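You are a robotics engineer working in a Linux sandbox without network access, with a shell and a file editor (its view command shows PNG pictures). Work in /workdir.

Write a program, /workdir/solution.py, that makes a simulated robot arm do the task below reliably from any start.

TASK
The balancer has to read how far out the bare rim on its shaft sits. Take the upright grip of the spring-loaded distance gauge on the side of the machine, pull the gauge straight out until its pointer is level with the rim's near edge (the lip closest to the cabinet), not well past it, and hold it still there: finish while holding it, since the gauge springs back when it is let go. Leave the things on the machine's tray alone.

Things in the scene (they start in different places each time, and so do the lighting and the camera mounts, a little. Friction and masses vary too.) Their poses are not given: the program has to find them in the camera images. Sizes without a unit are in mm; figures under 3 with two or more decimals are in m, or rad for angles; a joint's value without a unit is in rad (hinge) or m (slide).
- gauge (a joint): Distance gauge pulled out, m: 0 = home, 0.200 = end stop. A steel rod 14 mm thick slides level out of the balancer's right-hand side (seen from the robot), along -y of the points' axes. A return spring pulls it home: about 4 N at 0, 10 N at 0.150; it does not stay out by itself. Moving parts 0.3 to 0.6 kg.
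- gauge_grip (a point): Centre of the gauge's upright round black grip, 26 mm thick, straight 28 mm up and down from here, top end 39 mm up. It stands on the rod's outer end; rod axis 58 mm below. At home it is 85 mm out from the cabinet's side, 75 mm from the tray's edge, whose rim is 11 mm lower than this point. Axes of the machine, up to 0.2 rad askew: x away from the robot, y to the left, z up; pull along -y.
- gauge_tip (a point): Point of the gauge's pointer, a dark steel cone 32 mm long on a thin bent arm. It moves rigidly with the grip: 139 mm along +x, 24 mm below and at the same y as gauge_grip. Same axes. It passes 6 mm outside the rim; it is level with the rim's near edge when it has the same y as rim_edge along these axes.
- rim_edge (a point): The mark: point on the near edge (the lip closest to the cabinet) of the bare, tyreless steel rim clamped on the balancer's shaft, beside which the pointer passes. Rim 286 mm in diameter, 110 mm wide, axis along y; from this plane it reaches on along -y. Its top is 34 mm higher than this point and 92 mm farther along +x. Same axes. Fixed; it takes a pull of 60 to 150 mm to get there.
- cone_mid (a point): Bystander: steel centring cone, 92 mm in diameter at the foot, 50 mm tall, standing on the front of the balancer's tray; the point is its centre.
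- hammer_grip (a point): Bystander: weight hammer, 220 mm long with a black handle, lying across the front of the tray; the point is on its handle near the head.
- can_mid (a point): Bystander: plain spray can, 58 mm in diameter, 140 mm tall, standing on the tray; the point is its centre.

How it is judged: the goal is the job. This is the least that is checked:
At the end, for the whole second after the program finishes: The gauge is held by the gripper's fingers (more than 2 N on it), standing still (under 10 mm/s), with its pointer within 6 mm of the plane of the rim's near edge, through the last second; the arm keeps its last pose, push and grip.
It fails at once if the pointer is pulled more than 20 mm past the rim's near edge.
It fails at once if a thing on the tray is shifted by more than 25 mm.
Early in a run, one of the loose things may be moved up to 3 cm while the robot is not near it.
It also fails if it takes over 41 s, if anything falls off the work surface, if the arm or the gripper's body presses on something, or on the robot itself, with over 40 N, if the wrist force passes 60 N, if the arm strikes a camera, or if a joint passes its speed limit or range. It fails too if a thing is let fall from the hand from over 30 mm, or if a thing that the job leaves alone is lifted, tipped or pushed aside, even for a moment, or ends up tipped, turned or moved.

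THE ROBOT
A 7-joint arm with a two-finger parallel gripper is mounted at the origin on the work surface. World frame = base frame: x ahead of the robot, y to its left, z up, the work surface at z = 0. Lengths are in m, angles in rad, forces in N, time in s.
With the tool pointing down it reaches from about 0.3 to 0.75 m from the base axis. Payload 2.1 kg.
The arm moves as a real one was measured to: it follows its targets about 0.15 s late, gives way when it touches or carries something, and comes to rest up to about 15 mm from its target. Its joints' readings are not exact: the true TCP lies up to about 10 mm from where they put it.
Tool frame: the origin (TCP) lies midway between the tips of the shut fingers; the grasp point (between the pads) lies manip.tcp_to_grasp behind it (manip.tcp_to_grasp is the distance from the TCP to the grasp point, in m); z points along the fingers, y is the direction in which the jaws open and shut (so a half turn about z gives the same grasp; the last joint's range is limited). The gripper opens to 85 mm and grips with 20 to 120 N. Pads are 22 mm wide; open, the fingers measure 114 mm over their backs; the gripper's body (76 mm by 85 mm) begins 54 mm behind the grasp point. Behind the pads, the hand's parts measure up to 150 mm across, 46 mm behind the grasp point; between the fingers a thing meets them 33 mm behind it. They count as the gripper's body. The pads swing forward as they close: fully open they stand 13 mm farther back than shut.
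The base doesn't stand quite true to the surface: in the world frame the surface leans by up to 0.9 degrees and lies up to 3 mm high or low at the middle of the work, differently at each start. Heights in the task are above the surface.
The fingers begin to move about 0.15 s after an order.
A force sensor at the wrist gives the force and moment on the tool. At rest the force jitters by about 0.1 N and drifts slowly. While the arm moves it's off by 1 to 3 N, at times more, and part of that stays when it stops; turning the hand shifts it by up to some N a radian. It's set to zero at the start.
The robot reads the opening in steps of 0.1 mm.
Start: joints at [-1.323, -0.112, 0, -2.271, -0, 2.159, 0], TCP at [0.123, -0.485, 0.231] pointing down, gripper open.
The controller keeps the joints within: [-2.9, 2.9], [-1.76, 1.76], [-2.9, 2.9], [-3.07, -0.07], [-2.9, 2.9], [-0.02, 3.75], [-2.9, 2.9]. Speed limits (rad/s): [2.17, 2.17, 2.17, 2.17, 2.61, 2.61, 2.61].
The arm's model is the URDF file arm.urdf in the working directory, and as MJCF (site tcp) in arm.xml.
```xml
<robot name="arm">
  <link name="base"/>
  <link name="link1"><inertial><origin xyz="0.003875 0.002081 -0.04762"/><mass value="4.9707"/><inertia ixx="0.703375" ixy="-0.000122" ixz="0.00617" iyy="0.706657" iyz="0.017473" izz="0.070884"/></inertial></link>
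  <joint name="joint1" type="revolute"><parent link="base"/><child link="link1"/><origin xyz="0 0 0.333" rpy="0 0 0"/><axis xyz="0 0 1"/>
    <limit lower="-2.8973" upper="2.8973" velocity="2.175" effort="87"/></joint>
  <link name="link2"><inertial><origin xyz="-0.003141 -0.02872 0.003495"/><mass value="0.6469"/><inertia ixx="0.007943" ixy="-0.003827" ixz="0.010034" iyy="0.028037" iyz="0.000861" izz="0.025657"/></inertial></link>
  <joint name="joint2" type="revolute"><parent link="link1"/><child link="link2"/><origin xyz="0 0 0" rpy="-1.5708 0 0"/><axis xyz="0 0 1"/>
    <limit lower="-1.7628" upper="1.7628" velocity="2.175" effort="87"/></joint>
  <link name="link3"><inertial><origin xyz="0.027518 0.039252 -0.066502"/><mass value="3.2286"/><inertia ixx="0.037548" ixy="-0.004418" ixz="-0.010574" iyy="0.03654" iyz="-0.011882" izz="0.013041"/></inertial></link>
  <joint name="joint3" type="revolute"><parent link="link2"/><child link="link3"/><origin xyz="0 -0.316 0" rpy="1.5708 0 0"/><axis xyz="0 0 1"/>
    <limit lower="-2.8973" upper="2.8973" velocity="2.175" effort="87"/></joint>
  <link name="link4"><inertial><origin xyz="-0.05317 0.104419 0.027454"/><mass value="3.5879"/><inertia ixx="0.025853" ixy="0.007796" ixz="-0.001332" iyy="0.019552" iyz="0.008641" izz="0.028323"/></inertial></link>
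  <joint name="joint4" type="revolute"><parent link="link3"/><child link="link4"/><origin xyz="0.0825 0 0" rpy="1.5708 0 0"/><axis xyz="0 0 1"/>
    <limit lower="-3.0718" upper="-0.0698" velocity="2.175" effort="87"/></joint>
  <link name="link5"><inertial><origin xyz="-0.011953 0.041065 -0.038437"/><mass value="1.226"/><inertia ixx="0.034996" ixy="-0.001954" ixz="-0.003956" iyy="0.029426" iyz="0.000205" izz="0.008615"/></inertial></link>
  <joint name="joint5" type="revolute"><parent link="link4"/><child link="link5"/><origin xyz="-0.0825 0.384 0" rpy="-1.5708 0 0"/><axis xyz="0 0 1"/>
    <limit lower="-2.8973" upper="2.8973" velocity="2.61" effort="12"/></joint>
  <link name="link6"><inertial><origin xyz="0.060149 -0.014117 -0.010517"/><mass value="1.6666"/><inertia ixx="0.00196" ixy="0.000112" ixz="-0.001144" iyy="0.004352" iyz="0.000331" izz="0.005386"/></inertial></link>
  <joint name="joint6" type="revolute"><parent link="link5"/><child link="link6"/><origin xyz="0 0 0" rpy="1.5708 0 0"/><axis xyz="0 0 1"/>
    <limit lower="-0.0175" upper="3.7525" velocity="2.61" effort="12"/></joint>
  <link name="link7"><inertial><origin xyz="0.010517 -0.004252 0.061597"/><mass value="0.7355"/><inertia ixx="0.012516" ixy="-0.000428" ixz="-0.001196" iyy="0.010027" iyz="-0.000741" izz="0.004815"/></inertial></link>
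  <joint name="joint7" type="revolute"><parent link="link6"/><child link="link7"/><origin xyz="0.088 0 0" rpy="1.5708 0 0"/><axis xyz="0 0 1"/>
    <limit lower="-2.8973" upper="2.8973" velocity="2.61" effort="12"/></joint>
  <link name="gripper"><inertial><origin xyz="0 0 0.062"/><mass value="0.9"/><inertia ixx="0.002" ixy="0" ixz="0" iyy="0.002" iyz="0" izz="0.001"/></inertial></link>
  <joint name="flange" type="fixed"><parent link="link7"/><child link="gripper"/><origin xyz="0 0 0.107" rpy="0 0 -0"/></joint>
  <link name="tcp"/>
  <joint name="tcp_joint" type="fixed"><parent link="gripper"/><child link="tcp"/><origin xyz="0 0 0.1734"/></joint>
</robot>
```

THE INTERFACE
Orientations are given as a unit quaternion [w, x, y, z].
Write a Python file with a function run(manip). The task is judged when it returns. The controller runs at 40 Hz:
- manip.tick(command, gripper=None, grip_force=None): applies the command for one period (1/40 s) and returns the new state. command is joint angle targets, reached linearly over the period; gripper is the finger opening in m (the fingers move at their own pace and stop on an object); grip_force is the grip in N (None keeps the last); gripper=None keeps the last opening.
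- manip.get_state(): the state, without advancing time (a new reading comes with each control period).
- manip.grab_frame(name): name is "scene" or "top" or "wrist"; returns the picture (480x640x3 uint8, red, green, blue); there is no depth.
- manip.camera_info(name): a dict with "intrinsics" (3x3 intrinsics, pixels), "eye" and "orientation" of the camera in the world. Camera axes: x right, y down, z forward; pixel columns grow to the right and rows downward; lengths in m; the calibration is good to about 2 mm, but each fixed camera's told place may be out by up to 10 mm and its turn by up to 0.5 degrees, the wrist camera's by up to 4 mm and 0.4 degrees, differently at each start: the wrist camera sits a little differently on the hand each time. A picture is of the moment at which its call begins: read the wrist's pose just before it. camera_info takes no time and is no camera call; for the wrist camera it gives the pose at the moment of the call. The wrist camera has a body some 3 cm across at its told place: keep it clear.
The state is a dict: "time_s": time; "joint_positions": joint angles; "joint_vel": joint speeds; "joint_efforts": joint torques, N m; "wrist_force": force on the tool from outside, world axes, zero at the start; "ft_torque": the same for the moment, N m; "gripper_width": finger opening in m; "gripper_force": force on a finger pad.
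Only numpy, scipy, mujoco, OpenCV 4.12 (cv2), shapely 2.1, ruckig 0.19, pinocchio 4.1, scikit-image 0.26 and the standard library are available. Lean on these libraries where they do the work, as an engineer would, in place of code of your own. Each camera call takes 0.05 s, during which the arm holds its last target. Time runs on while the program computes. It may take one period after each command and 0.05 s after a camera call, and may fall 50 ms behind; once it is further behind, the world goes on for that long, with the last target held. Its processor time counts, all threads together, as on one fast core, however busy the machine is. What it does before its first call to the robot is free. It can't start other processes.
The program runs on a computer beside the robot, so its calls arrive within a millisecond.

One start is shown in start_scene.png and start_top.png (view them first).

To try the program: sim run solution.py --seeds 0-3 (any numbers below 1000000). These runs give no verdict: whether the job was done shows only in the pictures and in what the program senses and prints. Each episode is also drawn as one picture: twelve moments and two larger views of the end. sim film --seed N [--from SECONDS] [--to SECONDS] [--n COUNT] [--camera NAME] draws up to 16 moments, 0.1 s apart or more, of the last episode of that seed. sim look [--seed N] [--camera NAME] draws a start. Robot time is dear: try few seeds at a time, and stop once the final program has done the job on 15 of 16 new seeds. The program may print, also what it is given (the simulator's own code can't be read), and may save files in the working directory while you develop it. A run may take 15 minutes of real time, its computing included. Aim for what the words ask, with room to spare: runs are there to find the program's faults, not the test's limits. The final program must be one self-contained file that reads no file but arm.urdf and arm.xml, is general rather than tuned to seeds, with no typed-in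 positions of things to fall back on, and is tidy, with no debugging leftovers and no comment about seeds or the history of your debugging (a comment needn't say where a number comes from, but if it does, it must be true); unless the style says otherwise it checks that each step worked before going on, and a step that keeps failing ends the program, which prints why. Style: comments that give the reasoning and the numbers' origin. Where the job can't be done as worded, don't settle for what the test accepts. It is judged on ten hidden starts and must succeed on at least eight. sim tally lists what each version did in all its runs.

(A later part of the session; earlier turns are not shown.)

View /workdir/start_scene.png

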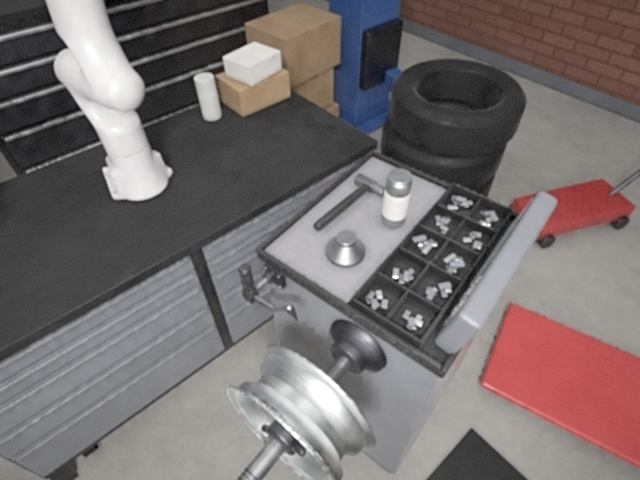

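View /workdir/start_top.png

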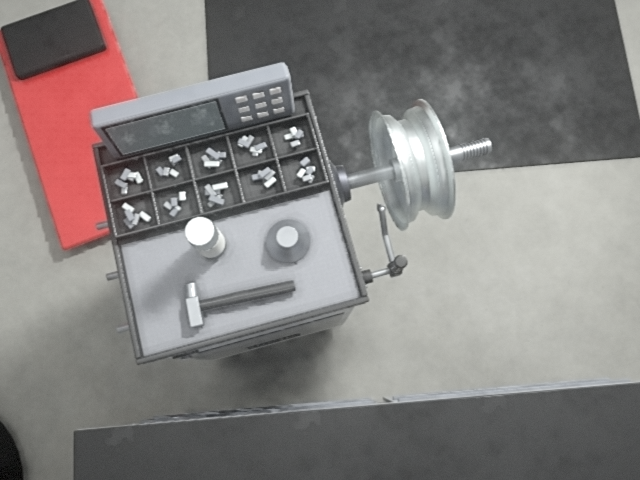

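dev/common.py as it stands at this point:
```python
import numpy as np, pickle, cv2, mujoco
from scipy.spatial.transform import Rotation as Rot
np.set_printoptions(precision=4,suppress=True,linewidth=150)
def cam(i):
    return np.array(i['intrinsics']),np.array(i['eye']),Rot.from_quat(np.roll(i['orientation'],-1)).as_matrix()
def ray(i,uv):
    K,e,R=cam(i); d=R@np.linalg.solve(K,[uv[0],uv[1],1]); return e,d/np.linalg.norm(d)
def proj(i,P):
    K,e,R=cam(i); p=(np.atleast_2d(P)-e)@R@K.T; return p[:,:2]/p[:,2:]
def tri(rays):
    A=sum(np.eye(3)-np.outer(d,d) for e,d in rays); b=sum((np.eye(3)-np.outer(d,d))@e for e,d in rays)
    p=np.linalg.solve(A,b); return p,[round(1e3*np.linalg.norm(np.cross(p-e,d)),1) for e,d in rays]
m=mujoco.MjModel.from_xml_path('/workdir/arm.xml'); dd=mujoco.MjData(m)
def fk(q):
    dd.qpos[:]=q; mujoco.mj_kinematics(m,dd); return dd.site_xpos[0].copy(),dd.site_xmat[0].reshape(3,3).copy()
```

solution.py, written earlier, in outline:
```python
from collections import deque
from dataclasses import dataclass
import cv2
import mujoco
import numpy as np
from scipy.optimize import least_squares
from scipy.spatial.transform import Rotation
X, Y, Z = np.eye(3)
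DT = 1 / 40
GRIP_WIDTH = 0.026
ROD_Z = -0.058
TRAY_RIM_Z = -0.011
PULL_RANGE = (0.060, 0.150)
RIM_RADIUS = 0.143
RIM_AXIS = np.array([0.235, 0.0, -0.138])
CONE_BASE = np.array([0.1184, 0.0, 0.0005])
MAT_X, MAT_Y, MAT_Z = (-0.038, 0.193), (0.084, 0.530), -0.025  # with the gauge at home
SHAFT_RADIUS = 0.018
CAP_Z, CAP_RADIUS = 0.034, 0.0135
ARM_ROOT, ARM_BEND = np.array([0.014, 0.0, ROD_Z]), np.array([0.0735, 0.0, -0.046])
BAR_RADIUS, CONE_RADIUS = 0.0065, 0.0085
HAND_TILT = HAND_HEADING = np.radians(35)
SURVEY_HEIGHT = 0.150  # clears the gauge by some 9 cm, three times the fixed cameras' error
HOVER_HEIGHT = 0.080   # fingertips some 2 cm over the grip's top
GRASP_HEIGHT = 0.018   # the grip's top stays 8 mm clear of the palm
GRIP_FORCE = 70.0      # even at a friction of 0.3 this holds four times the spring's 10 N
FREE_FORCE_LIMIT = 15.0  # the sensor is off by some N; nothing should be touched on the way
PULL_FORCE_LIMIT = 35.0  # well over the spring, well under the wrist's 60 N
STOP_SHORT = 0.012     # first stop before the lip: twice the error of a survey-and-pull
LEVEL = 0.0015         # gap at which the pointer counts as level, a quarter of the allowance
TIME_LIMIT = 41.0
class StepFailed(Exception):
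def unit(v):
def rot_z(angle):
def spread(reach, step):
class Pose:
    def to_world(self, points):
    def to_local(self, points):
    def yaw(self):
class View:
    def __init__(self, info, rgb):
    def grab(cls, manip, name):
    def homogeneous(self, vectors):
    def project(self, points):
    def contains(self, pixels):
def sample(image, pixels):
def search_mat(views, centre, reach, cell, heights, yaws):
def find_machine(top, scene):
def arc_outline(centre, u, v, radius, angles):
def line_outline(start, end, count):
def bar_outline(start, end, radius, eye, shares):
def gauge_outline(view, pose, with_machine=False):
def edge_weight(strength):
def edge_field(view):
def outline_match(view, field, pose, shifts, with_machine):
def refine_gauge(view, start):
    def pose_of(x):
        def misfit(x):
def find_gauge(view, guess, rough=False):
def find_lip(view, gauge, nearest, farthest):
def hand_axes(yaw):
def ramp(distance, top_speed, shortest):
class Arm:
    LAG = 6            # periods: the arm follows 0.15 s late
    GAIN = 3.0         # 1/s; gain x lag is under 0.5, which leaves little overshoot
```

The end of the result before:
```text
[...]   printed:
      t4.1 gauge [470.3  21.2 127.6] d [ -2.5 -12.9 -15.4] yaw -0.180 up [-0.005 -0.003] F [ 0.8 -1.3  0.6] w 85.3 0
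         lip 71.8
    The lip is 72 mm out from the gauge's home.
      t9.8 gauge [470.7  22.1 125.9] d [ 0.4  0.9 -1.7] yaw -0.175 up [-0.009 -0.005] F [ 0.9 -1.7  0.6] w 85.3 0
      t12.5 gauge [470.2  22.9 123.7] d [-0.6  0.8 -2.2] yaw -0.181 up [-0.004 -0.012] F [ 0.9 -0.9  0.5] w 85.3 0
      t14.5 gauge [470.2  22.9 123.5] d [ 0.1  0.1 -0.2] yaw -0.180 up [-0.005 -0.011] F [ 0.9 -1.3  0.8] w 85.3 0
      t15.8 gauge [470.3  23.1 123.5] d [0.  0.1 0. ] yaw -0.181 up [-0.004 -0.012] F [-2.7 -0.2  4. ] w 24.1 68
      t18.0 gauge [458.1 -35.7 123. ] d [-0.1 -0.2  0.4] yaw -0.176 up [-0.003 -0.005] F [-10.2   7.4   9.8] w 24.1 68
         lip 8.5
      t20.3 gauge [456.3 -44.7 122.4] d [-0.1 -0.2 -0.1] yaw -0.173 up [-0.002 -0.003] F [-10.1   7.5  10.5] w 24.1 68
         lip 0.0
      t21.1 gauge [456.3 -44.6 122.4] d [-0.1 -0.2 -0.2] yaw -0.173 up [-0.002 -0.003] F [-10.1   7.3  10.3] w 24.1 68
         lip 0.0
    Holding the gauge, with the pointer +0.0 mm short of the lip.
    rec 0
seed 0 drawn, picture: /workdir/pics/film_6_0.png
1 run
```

```bash
cd /workdir; cat > dev/show.py <<'E'
import sys,pickle; sys.path.insert(0,'/workdir')
from solution import *
np.set_printoptions(precision=1,suppress=True,linewidth=200)
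def load(n): return pickle.load(open(f'/workdir/data/r_{n}.pkl','rb'))
def overlay(R,k,f=2):
    n,i,im,st=R['frames'][k]; v=View(i,im); im=cv2.resize(im[...,::-1],None,fx=f,fy=f,interpolation=cv2.INTER_CUBIC)
    def dots(P,c):
        for p in v.project(P): cv2.circle(im,tuple(np.round((p+.5)*f-.5).astype(int)),1,c,-1)
    for e in R['gauge']:
        if e[0]==k and e[3] is not None: g=Pose(e[3],e[4]); dots(g.to_world(gauge_outline(v,g)[0]),(0,0,255))
    for e in R['lip']:
        if e[0]==k:
            g=Pose(e[1],e[2]); a=np.radians(np.arange(-100,40,3)); dots(g.to_world(RIM_AXIS+RIM_RADIUS*np.c_[np.sin(a),0*a,np.cos(a)]-e[4]*Y),(0,255,0))
    return im
if __name__=='__main__':
    R=load(sys.argv[1]); L=[e[0] for e in R['lip']]
    cv2.imwrite('/tmp/a.png',np.vstack([np.hstack([overlay(R,2,1.5),overlay(R,L[0],1.5)]),np.hstack([overlay(R,L[1],1.5),overlay(R,L[-1],1.5)])]))
E
python dev/show.py 0; cat > /tmp/t.py <<'E'
import sys; sys.path.insert(0,'/workdir/dev')
from show import *
from common import fk
R=load(sys.argv[1])
for q,s in R['log'][::5]:
    if s['time_s']>float(sys.argv[2]):
        p,A=fk(s['joint_positions']); c,B=fk(q)
        print('%.2f'%s['time_s'],(p-.0187*A[:,2])*1e3,(c-p-.0187*(B-A)[:,2])*1e3,np.degrees(Rotation.from_matrix(B@A.T).as_rotvec()),s['wrist_force'],s['ft_torque'],'%.1f %.0f'%(s['gripper_width']*1e3,s['gripper_force']))
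E
cp /tmp/t.py dev/trace.py; python dev/trace.py 0 9.5
```

View /tmp/a.png

View /workdir/pics/film_6_0.png

```text
9.53 [471.9082  21.958  207.6604] [-4.2908 -3.9582  7.1912] [-0.9874 -1.0008 -0.5795] [ 1.2825 -1.3913  0.2135] [-0.5028  0.7712 -0.0102] 85.3 0
9.66 [470.5751  21.6469 208.1262] [-3.0788 -3.7045  6.7187] [-0.9931 -0.9341 -0.5574] [ 1.0279 -1.8065  0.734 ] [-0.5313  0.7936 -0.0124] 85.3 0
9.91 [469.852   21.5181 208.4599] [-2.3341 -3.5973  6.3223] [-0.9944 -0.8873 -0.5509] [ 0.8681 -1.5899  0.6408] [-0.5136  0.7776 -0.0179] 85.3 0
10.03 [469.8419  21.5352 208.4497] [-2.1545 -3.7331  5.4566] [-0.9934 -0.8884 -0.5535] [ 1.0655 -1.4316  0.5768] [-0.5056  0.7742 -0.0324] 85.3 0
10.16 [469.5793  21.5126 208.1622] [-1.6847 -3.8039  3.0142] [-0.9912 -0.9215 -0.5535] [ 1.0925 -1.0697  0.6549] [-0.5003  0.7592 -0.0063] 85.3 0
10.28 [468.458   21.4114 206.943 ] [-0.122  -3.7333 -1.1733] [-0.978  -1.0641 -0.5522] [ 1.0783 -1.5709  0.6665] [-0.5169  0.7407 -0.035 ] 85.3 0
10.41 [466.3368  20.8775 204.5755] [ 3.0497 -3.0966 -7.2103] [-1.1064 -1.2203 -0.3705] [ 0.4486 -0.9905  1.2379] [-0.5175  0.755  -0.0285] 85.3 0
10.53 [464.2908  20.94   199.6049] [  6.9791  -2.8201 -13.4434] [-1.3217 -1.0773 -0.2602] [ 1.3738 -1.6077  1.738 ] [-0.5009  0.7312 -0.0229] 85.3 0
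10.66 [461.6573  21.8573 189.2228] [ 12.4081  -3.5226 -15.4145] [-1.4935 -1.0662 -0.2787] [ 1.3626 -2.2694  1.3464] [-0.508   0.8053 -0.0147] 85.3 0
10.78 [462.269   22.9762 177.484 ] [ 15.2079  -4.7831 -15.1361] [-1.7019 -0.9955 -0.35  ] [-0.4817 -2.0783  0.8462] [-0.5137  0.8107 -0.002 ] 85.3 0
10.91 [466.0168  23.3109 165.9176] [ 14.1195  -5.5445 -13.0887] [-1.8269 -0.9045 -0.4147] [ 1.8107 -1.8238  0.4701] [-0.5129  0.8032 -0.0265] 85.3 0
11.03 [470.3646  22.4219 155.0142] [10.8732 -5.0128 -8.8212] [-1.7467 -0.8735 -0.4048] [ 1.2688 -1.9564  0.7748] [-0.5258  0.7937 -0.0193] 85.3 0
11.16 [473.5274  21.1953 146.1713] [ 7.3307 -3.7068 -3.1533] [-1.5362 -0.8976 -0.3595] [ 0.2766 -0.7832 -0.0536] [-0.5333  0.8019 -0.0291] 85.3 0
11.28 [475.1488  20.7308 140.9903] [ 4.3766 -2.803   1.9611] [-1.3824 -0.8984 -0.3576] [ 0.5764 -1.4614  0.2548] [-0.5388  0.7988 -0.0198] 85.3 0
11.41 [475.4889  21.0943 139.83  ] [ 2.2952 -2.696   4.6514] [-1.3505 -0.8341 -0.3994] [ 0.7269 -1.4972  0.6755] [-0.5057  0.7872  0.0022] 85.3 0
11.53 [475.462   21.2581 139.8964] [ 0.5402 -2.5168  6.1075] [-1.2327 -0.8269 -0.4202] [ 0.6683 -1.3503  0.8429] [-0.5106  0.7914 -0.013 ] 85.3 0
11.66 [475.3972  21.1885 139.9608] [-1.1573 -2.1269  7.5222] [-1.0589 -0.8249 -0.4205] [ 0.8255 -1.3448  0.9725] [-0.501   0.7823 -0.009 ] 85.3 0
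11.78 [475.3422  20.9855 140.0354] [-2.8409 -1.5536  8.9028] [-0.8884 -0.8214 -0.4048] [ 1.1695 -1.3887  0.6815] [-0.4718  0.8174 -0.0192] 85.3 0
11.91 [475.439   20.8715 140.6603] [-4.678  -0.9988  9.6484] [-0.7492 -0.7532 -0.3948] [ 1.3306 -1.3911  0.8367] [-0.499   0.7629 -0.0139] 85.3 0
12.03 [474.7352  20.9761 141.8039] [-5.6706 -0.6524  9.5416] [-0.6602 -0.6425 -0.4153] [ 1.0465 -1.7605  0.2518] [-0.5008  0.772  -0.0319] 85.3 0
12.16 [473.1185  21.2687 143.0426] [-5.3248 -0.5627  8.8905] [-0.6215 -0.5369 -0.4664] [ 1.0894 -1.0589  0.3073] [-0.5033  0.8001 -0.0229] 85.3 0
12.28 [471.483   21.6647 144.1365] [-4.3273 -0.7051  7.9316] [-0.6331 -0.4496 -0.5131] [ 0.7552 -1.0348  0.4926] [-0.4948  0.8026 -0.0202] 85.3 0
12.41 [470.3688  22.0335 144.7715] [-3.2691 -1.0413  7.2763] [-0.6675 -0.4051 -0.5431] [ 0.4351 -0.9502  0.537 ] [-0.4988  0.7998 -0.0171] 85.3 0
12.71 [469.9165  22.1504 144.8946] [-2.7616 -1.1603  7.0698] [-0.6779 -0.4004 -0.5575] [ 1.1164 -1.1135  0.6848] [-0.5031  0.7934 -0.0174] 85.3 0
12.83 [469.9185  22.1514 144.8956] [-2.6161 -0.9691  6.09  ] [-0.678  -0.4002 -0.5578] [ 1.0699 -1.1533  0.7521] [-0.4866  0.7799 -0.024 ] 85.3 0
12.96 [469.7638  22.2163 144.7724] [-2.4783 -0.6151  4.5949] [-0.6757 -0.4169 -0.5681] [ 1.2428 -1.3049  0.9365] [-0.506   0.7817 -0.0219] 85.3 0
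13.08 [469.1341  22.5301 144.2644] [-1.6143 -0.7286  4.0329] [-0.6666 -0.4858 -0.6161] [ 1.4438 -1.1635  0.9397] [-0.4931  0.7737 -0.0192] 85.3 0
13.21 [468.6326  22.8472 143.8656] [-0.6245 -0.9907  3.5973] [-0.6597 -0.5402 -0.6621] [ 1.0928 -1.2965  0.7462] [-0.5001  0.7863 -0.0196] 85.3 0
13.33 [468.5362  22.982  143.8036] [ 0.0574 -1.1387  2.856 ] [-0.7098 -0.5504 -0.5997] [ 0.8926 -1.3369  0.609 ] [-0.5075  0.7826 -0.0189] 85.3 0
13.46 [468.4045  23.0896 143.7233] [ 0.814  -1.3029  2.157 ] [-0.819  -0.5651 -0.4415] [ 0.7219 -1.1035  0.8275] [-0.4916  0.7917 -0.0175] 85.3 0
13.58 [468.2716  23.1721 143.6416] [ 1.6222 -1.4802  1.4899] [-0.9333 -0.5801 -0.2726] [ 0.8265 -1.1549  0.7725] [-0.4993  0.7864 -0.0201] 85.3 0
13.71 [468.1378  23.1877 143.5576] [ 2.4803 -1.6116  0.8555] [-1.0052 -0.575  -0.1619] [ 0.8596 -1.451   0.6883] [-0.5142  0.8028 -0.029 ] 85.3 0
13.83 [467.9933  23.1874 143.4671] [ 3.4018 -1.7287  0.2609] [-1.024  -0.5408 -0.1331] [ 0.6883 -1.4173  0.6578] [-0.4936  0.8032 -0.0312] 85.3 0
13.96 [467.8253  23.1782 143.2948] [ 4.4018 -1.8365 -0.2139] [-1.0197 -0.5119 -0.1365] [ 0.4011 -1.292   1.1555] [-0.5081  0.7971 -0.0266] 85.3 0
14.08 [467.5495  23.1377 142.7283] [ 5.5927 -1.9048 -0.1721] [-0.9936 -0.5335 -0.1566] [ 0.7372 -1.1056  1.015 ] [-0.4937  0.804  -0.0198] 85.3 0
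14.21 [467.8928  23.1526 142.2426] [ 6.2023 -2.0183  0.0085] [-0.9653 -0.5448 -0.1733] [ 0.9381 -1.2379  0.9448] [-0.4943  0.8005 -0.0225] 85.3 0
14.33 [468.8591  23.2264 141.9532] [ 5.7052 -2.1578  0.1885] [-0.94   -0.5423 -0.1847] [ 0.8212 -1.2266  0.9201] [-0.5187  0.7947 -0.0197] 85.3 0
14.46 [469.657   23.2781 141.6103] [ 4.9073 -2.2095  0.5314] [-0.9184 -0.5618 -0.1898] [ 1.0036 -1.4904  0.6616] [-0.5034  0.7937 -0.0159] 85.3 0
14.74 [469.8712  23.2803 141.2576] [ 4.6932 -2.2117  0.8841] [-0.9059 -0.5933 -0.1897] [ 0.8445 -1.4445  0.4598] [-0.5018  0.7983 -0.0313] 85.3 0
14.87 [469.8801  23.2804 141.2636] [ 4.6842 -2.2118  0.8781] [-0.9062 -0.5923 -0.1892] [ 0.7297 -1.3265  0.5603] [-0.51    0.7814 -0.0231] 76.6 0
14.99 [469.8812  23.2804 141.2658] [ 4.6832 -2.2118  0.8759] [-0.9065 -0.592  -0.1887] [ 1.0016 -1.365   0.749 ] [-0.5076  0.809  -0.0203] 59.0 0
15.12 [469.8832  23.2815 141.2671] [ 4.6811 -2.2129  0.8746] [-0.9066 -0.5918 -0.1888] [ 0.8573 -1.4539  0.5943] [-0.5098  0.7902 -0.0374] 40.1 0
15.24 [469.6224  23.9049 141.4623] [ 4.9419 -2.8363  0.6794] [-0.7643 -0.5389 -0.3684] [-0.1951  0.0059  0.3676] [-0.9865  0.8075 -0.0497] 24.1 68
15.37 [469.6254  23.8732 141.514 ] [ 4.9389 -2.8046  0.6277] [-0.6725 -0.517  -0.4097] [-2.8103 -0.2367  3.9664] [-0.6987  0.9269  0.0421] 24.1 68
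15.49 [469.624   23.8728 141.5122] [ 4.9404 -2.8042  0.6295] [-0.6721 -0.5172 -0.4098] [-2.7628 -0.2982  4.0639] [-0.657   0.9074  0.0721] 24.1 68
15.62 [469.6243  23.8726 141.5124] [ 4.9401 -2.8041  0.6293] [-0.6724 -0.5171 -0.4096] [-2.6536 -0.394   4.2405] [-0.6678  0.9339  0.0566] 24.1 68
15.74 [469.6242  23.8733 141.5129] [ 4.9401 -2.8047  0.6289] [-0.6722 -0.5171 -0.4099] [-2.7204 -0.3411  4.1162] [-0.6659  0.9148  0.0643] 24.1 68
16.06 [469.625   23.8729 141.5138] [ 4.927  -2.872   0.6279] [-0.6719 -0.5169 -0.4101] [-2.5911 -0.3563  4.0615] [-0.6698  0.9082  0.0764] 24.1 68
16.18 [469.625   23.8744 141.514 ] [ 4.7882 -3.6301  0.6277] [-0.6722 -0.5169 -0.4102] [-2.8686 -0.3544  4.134 ] [-0.6558  0.9156  0.0618] 24.1 68
16.31 [469.6237  23.8674 141.5108] [ 4.3744 -5.8852  0.6306] [-0.6722 -0.5173 -0.4091] [-2.8301 -0.4829  4.1746] [-0.6421  0.9044  0.0804] 24.1 68
16.43 [469.6303  23.7064 141.5094] [  3.5225 -10.327    0.6314] [-0.6665 -0.5137 -0.401 ] [-4.0689  1.962   4.8614] [-0.1723  1.0365  0.4511] 24.1 68
16.56 [469.5985  23.2493 141.4593] [  2.1703 -17.403    0.6805] [-0.6412 -0.5062 -0.3914] [-7.5455  5.1332  8.4892] [0.7267 1.292  1.1101] 24.1 68
16.68 [468.931   19.8409 141.3938] [  0.9242 -24.4162   0.745 ] [-0.5462 -0.4626 -0.1966] [-9.6216  6.6989 10.5577] [1.2638 1.4212 1.5367] 24.1 68
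16.81 [467.165   11.1821 141.3012] [  0.5462 -27.4569   0.8376] [-0.3114 -0.4383  0.0735] [-9.5359  7.2069 11.5022] [1.639  1.5937 1.7943] 24.1 68
16.93 [464.8094  -0.1366 141.1488] [  0.8791 -27.1926   0.9907] [-0.3214 -0.4362  0.0948] [-9.4037  6.3958 10.6253] [1.6523 1.7061 1.8793] 24.1 68
17.06 [462.3088 -12.0946 140.9899] [  1.7277 -24.2736   1.1505] [-0.3541 -0.422   0.0847] [-9.8643  6.4064 11.1081] [1.5754 1.7201 1.8405] 24.1 68
17.18 [460.2816 -21.7825 140.8559] [  2.5788 -21.0212   1.2852] [-0.4123 -0.425   0.0728] [-10.6245   7.5703  10.3301] [1.5347 1.7119 1.8028] 24.1 68
17.31 [458.919  -28.3058 140.7632] [  3.2065 -18.5184   1.3783] [-0.4494 -0.4346  0.013 ] [-10.7354   7.3657  10.1049] [1.5024 1.7137 1.7831] 24.1 68
17.43 [458.0976 -32.2315 140.7084] [  3.6621 -16.5933   1.4333] [-0.4633 -0.4421 -0.0504] [-10.1917   7.1675   9.7344] [1.496  1.6991 1.7274] 24.1 68
17.56 [457.6826 -34.218  140.6809] [  3.9834 -15.1192   1.4609] [-0.4687 -0.4464 -0.0967] [-10.2851   7.4917   9.5324] [1.4693 1.7104 1.6996] 24.1 68
17.68 [457.5707 -34.7482 140.6718] [  4.1036 -14.5437   1.47  ] [-0.4675 -0.448  -0.1291] [-10.327    7.5436   9.8507] [1.499  1.7059 1.6882] 24.1 68
17.81 [457.5717 -34.7453 140.6729] [  4.1074 -14.5205   1.4689] [-0.4652 -0.448  -0.1347] [-10.1326   7.48     9.7416] [1.4855 1.7101 1.6513] 24.1 68
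17.93 [457.5709 -34.7474 140.6719] [  4.1082 -14.5184   1.4698] [-0.4652 -0.4481 -0.1342] [-10.0856   7.4206  10.0323] [1.4899 1.7184 1.6633] 24.1 68
18.21 [457.5703 -34.7483 140.6708] [  4.1011 -14.5595   1.4709] [-0.465  -0.4482 -0.1342] [-10.3358   7.4393   9.7841] [1.4861 1.7114 1.674 ] 24.1 68
18.33 [457.5705 -34.7471 140.671 ] [  3.957  -15.3452   1.4707] [-0.464  -0.4483 -0.1361] [-10.0236   7.2556   9.9074] [1.4937 1.7163 1.6645] 24.1 68
18.46 [457.5335 -34.9532 140.6669] [  3.6338 -17.1034   1.4746] [-0.4529 -0.4495 -0.1593] [-10.3158   7.7437  10.2144] [1.5939 1.7169 1.7134] 24.1 68
18.58 [457.2451 -36.3577 140.6484] [  3.42   -18.4391   1.4931] [-0.4502 -0.4532 -0.1628] [-10.4344   8.1504  10.8142] [1.6348 1.7422 1.7568] 24.1 68
18.71 [456.6885 -39.0223 140.6128] [  3.5274 -18.2279   1.5288] [-0.4573 -0.4601 -0.1546] [-10.3375   8.3704  10.7407] [1.5894 1.7419 1.7843] 24.1 68
18.83 [456.112  -41.7748 140.5761] [  3.8755 -16.7243   1.5656] [-0.4735 -0.467  -0.1505] [-10.5347   8.6949  10.4723] [1.5555 1.7352 1.7986] 24.1 68
18.96 [455.7657 -43.4131 140.5534] [  4.207  -15.1672   1.5883] [-0.4941 -0.4708 -0.153 ] [-10.0067   7.7975  10.4297] [1.5234 1.7131 1.7574] 24.1 68
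19.08 [455.7119 -43.6787 140.5515] [  4.3    -14.6876   1.5903] [-0.4997 -0.4712 -0.1634] [-10.1505   7.7062  10.3518] [1.5156 1.7279 1.7159] 24.1 68
19.21 [455.7106 -43.6765 140.5494] [  4.3433 -14.4605   1.5924] [-0.4999 -0.4714 -0.1637] [-10.0491   7.6059  10.1949] [1.4911 1.7171 1.7189] 24.1 68
19.33 [455.7112 -43.6777 140.5506] [  4.3847 -14.2301   1.5911] [-0.5002 -0.4713 -0.1634] [-10.2133   7.7169  10.1217] [1.4925 1.7312 1.7197] 24.1 68
19.46 [455.7109 -43.6743 140.5506] [  4.4268 -14.0052   1.5911] [-0.5005 -0.4712 -0.1639] [-10.1313   7.6429  10.5021] [1.4868 1.7116 1.7227] 24.1 68
19.58 [455.7122 -43.6704 140.5502] [  4.4671 -13.7819   1.5915] [-0.501  -0.4713 -0.1644] [-10.004    7.5976  10.3171] [1.4719 1.7329 1.7115] 24.1 68
19.71 [455.712  -43.6701 140.5503] [  4.5086 -13.5565   1.5914] [-0.5015 -0.4712 -0.1643] [-10.1772   7.61    10.5627] [1.4643 1.7333 1.7083] 24.1 68
19.83 [455.7119 -43.664  140.5498] [  4.5501 -13.3372   1.592 ] [-0.5022 -0.4713 -0.1649] [-10.0346   7.5961  10.4423] [1.479  1.7295 1.7029] 24.1 68
19.96 [455.7121 -43.6614 140.5498] [  4.5909 -13.1158   1.592 ] [-0.5028 -0.4712 -0.1653] [-10.0663   7.5063  10.533 ] [1.4449 1.7369 1.6924] 24.1 68
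20.08 [455.7128 -43.6588 140.5499] [  4.631  -12.8957   1.5919] [-0.5034 -0.4712 -0.1655] [-10.2778   7.4172  10.4289] [1.4453 1.7411 1.7067] 24.1 68
20.21 [455.7122 -43.6558 140.5497] [  4.6479 -12.8098   1.592 ] [-0.5039 -0.4712 -0.1659] [-10.0677   7.4753  10.3254] [1.4355 1.7216 1.6885] 24.1 68
20.33 [455.7114 -43.6564 140.5487] [  4.6487 -12.8092   1.593 ] [-0.5039 -0.4713 -0.1658] [-10.0947   7.4538  10.4991] [1.4254 1.7411 1.691 ] 24.1 68
20.61 [455.712  -43.6561 140.5487] [  4.648  -12.8096   1.5931] [-0.5038 -0.4713 -0.1659] [-10.091    7.3809  10.5021] [1.4393 1.7209 1.6946] 24.1 68
20.73 [455.7113 -43.6553 140.5487] [  4.6488 -12.8103   1.5931] [-0.504  -0.4713 -0.1656] [-10.1017   7.5745  10.4304] [1.4304 1.7316 1.6814] 24.1 68
20.86 [455.7113 -43.6564 140.5479] [  4.6488 -12.8092   1.5939] [-0.5038 -0.4714 -0.1659] [-9.9973  7.271  10.5001] [1.4282 1.7132 1.6907] 24.1 68
20.98 [455.7129 -43.6563 140.5493] [  4.6471 -12.8093   1.5924] [-0.5039 -0.4712 -0.1656] [-10.0937   7.271   10.5881] [1.4432 1.7273 1.6947] 24.1 68
```

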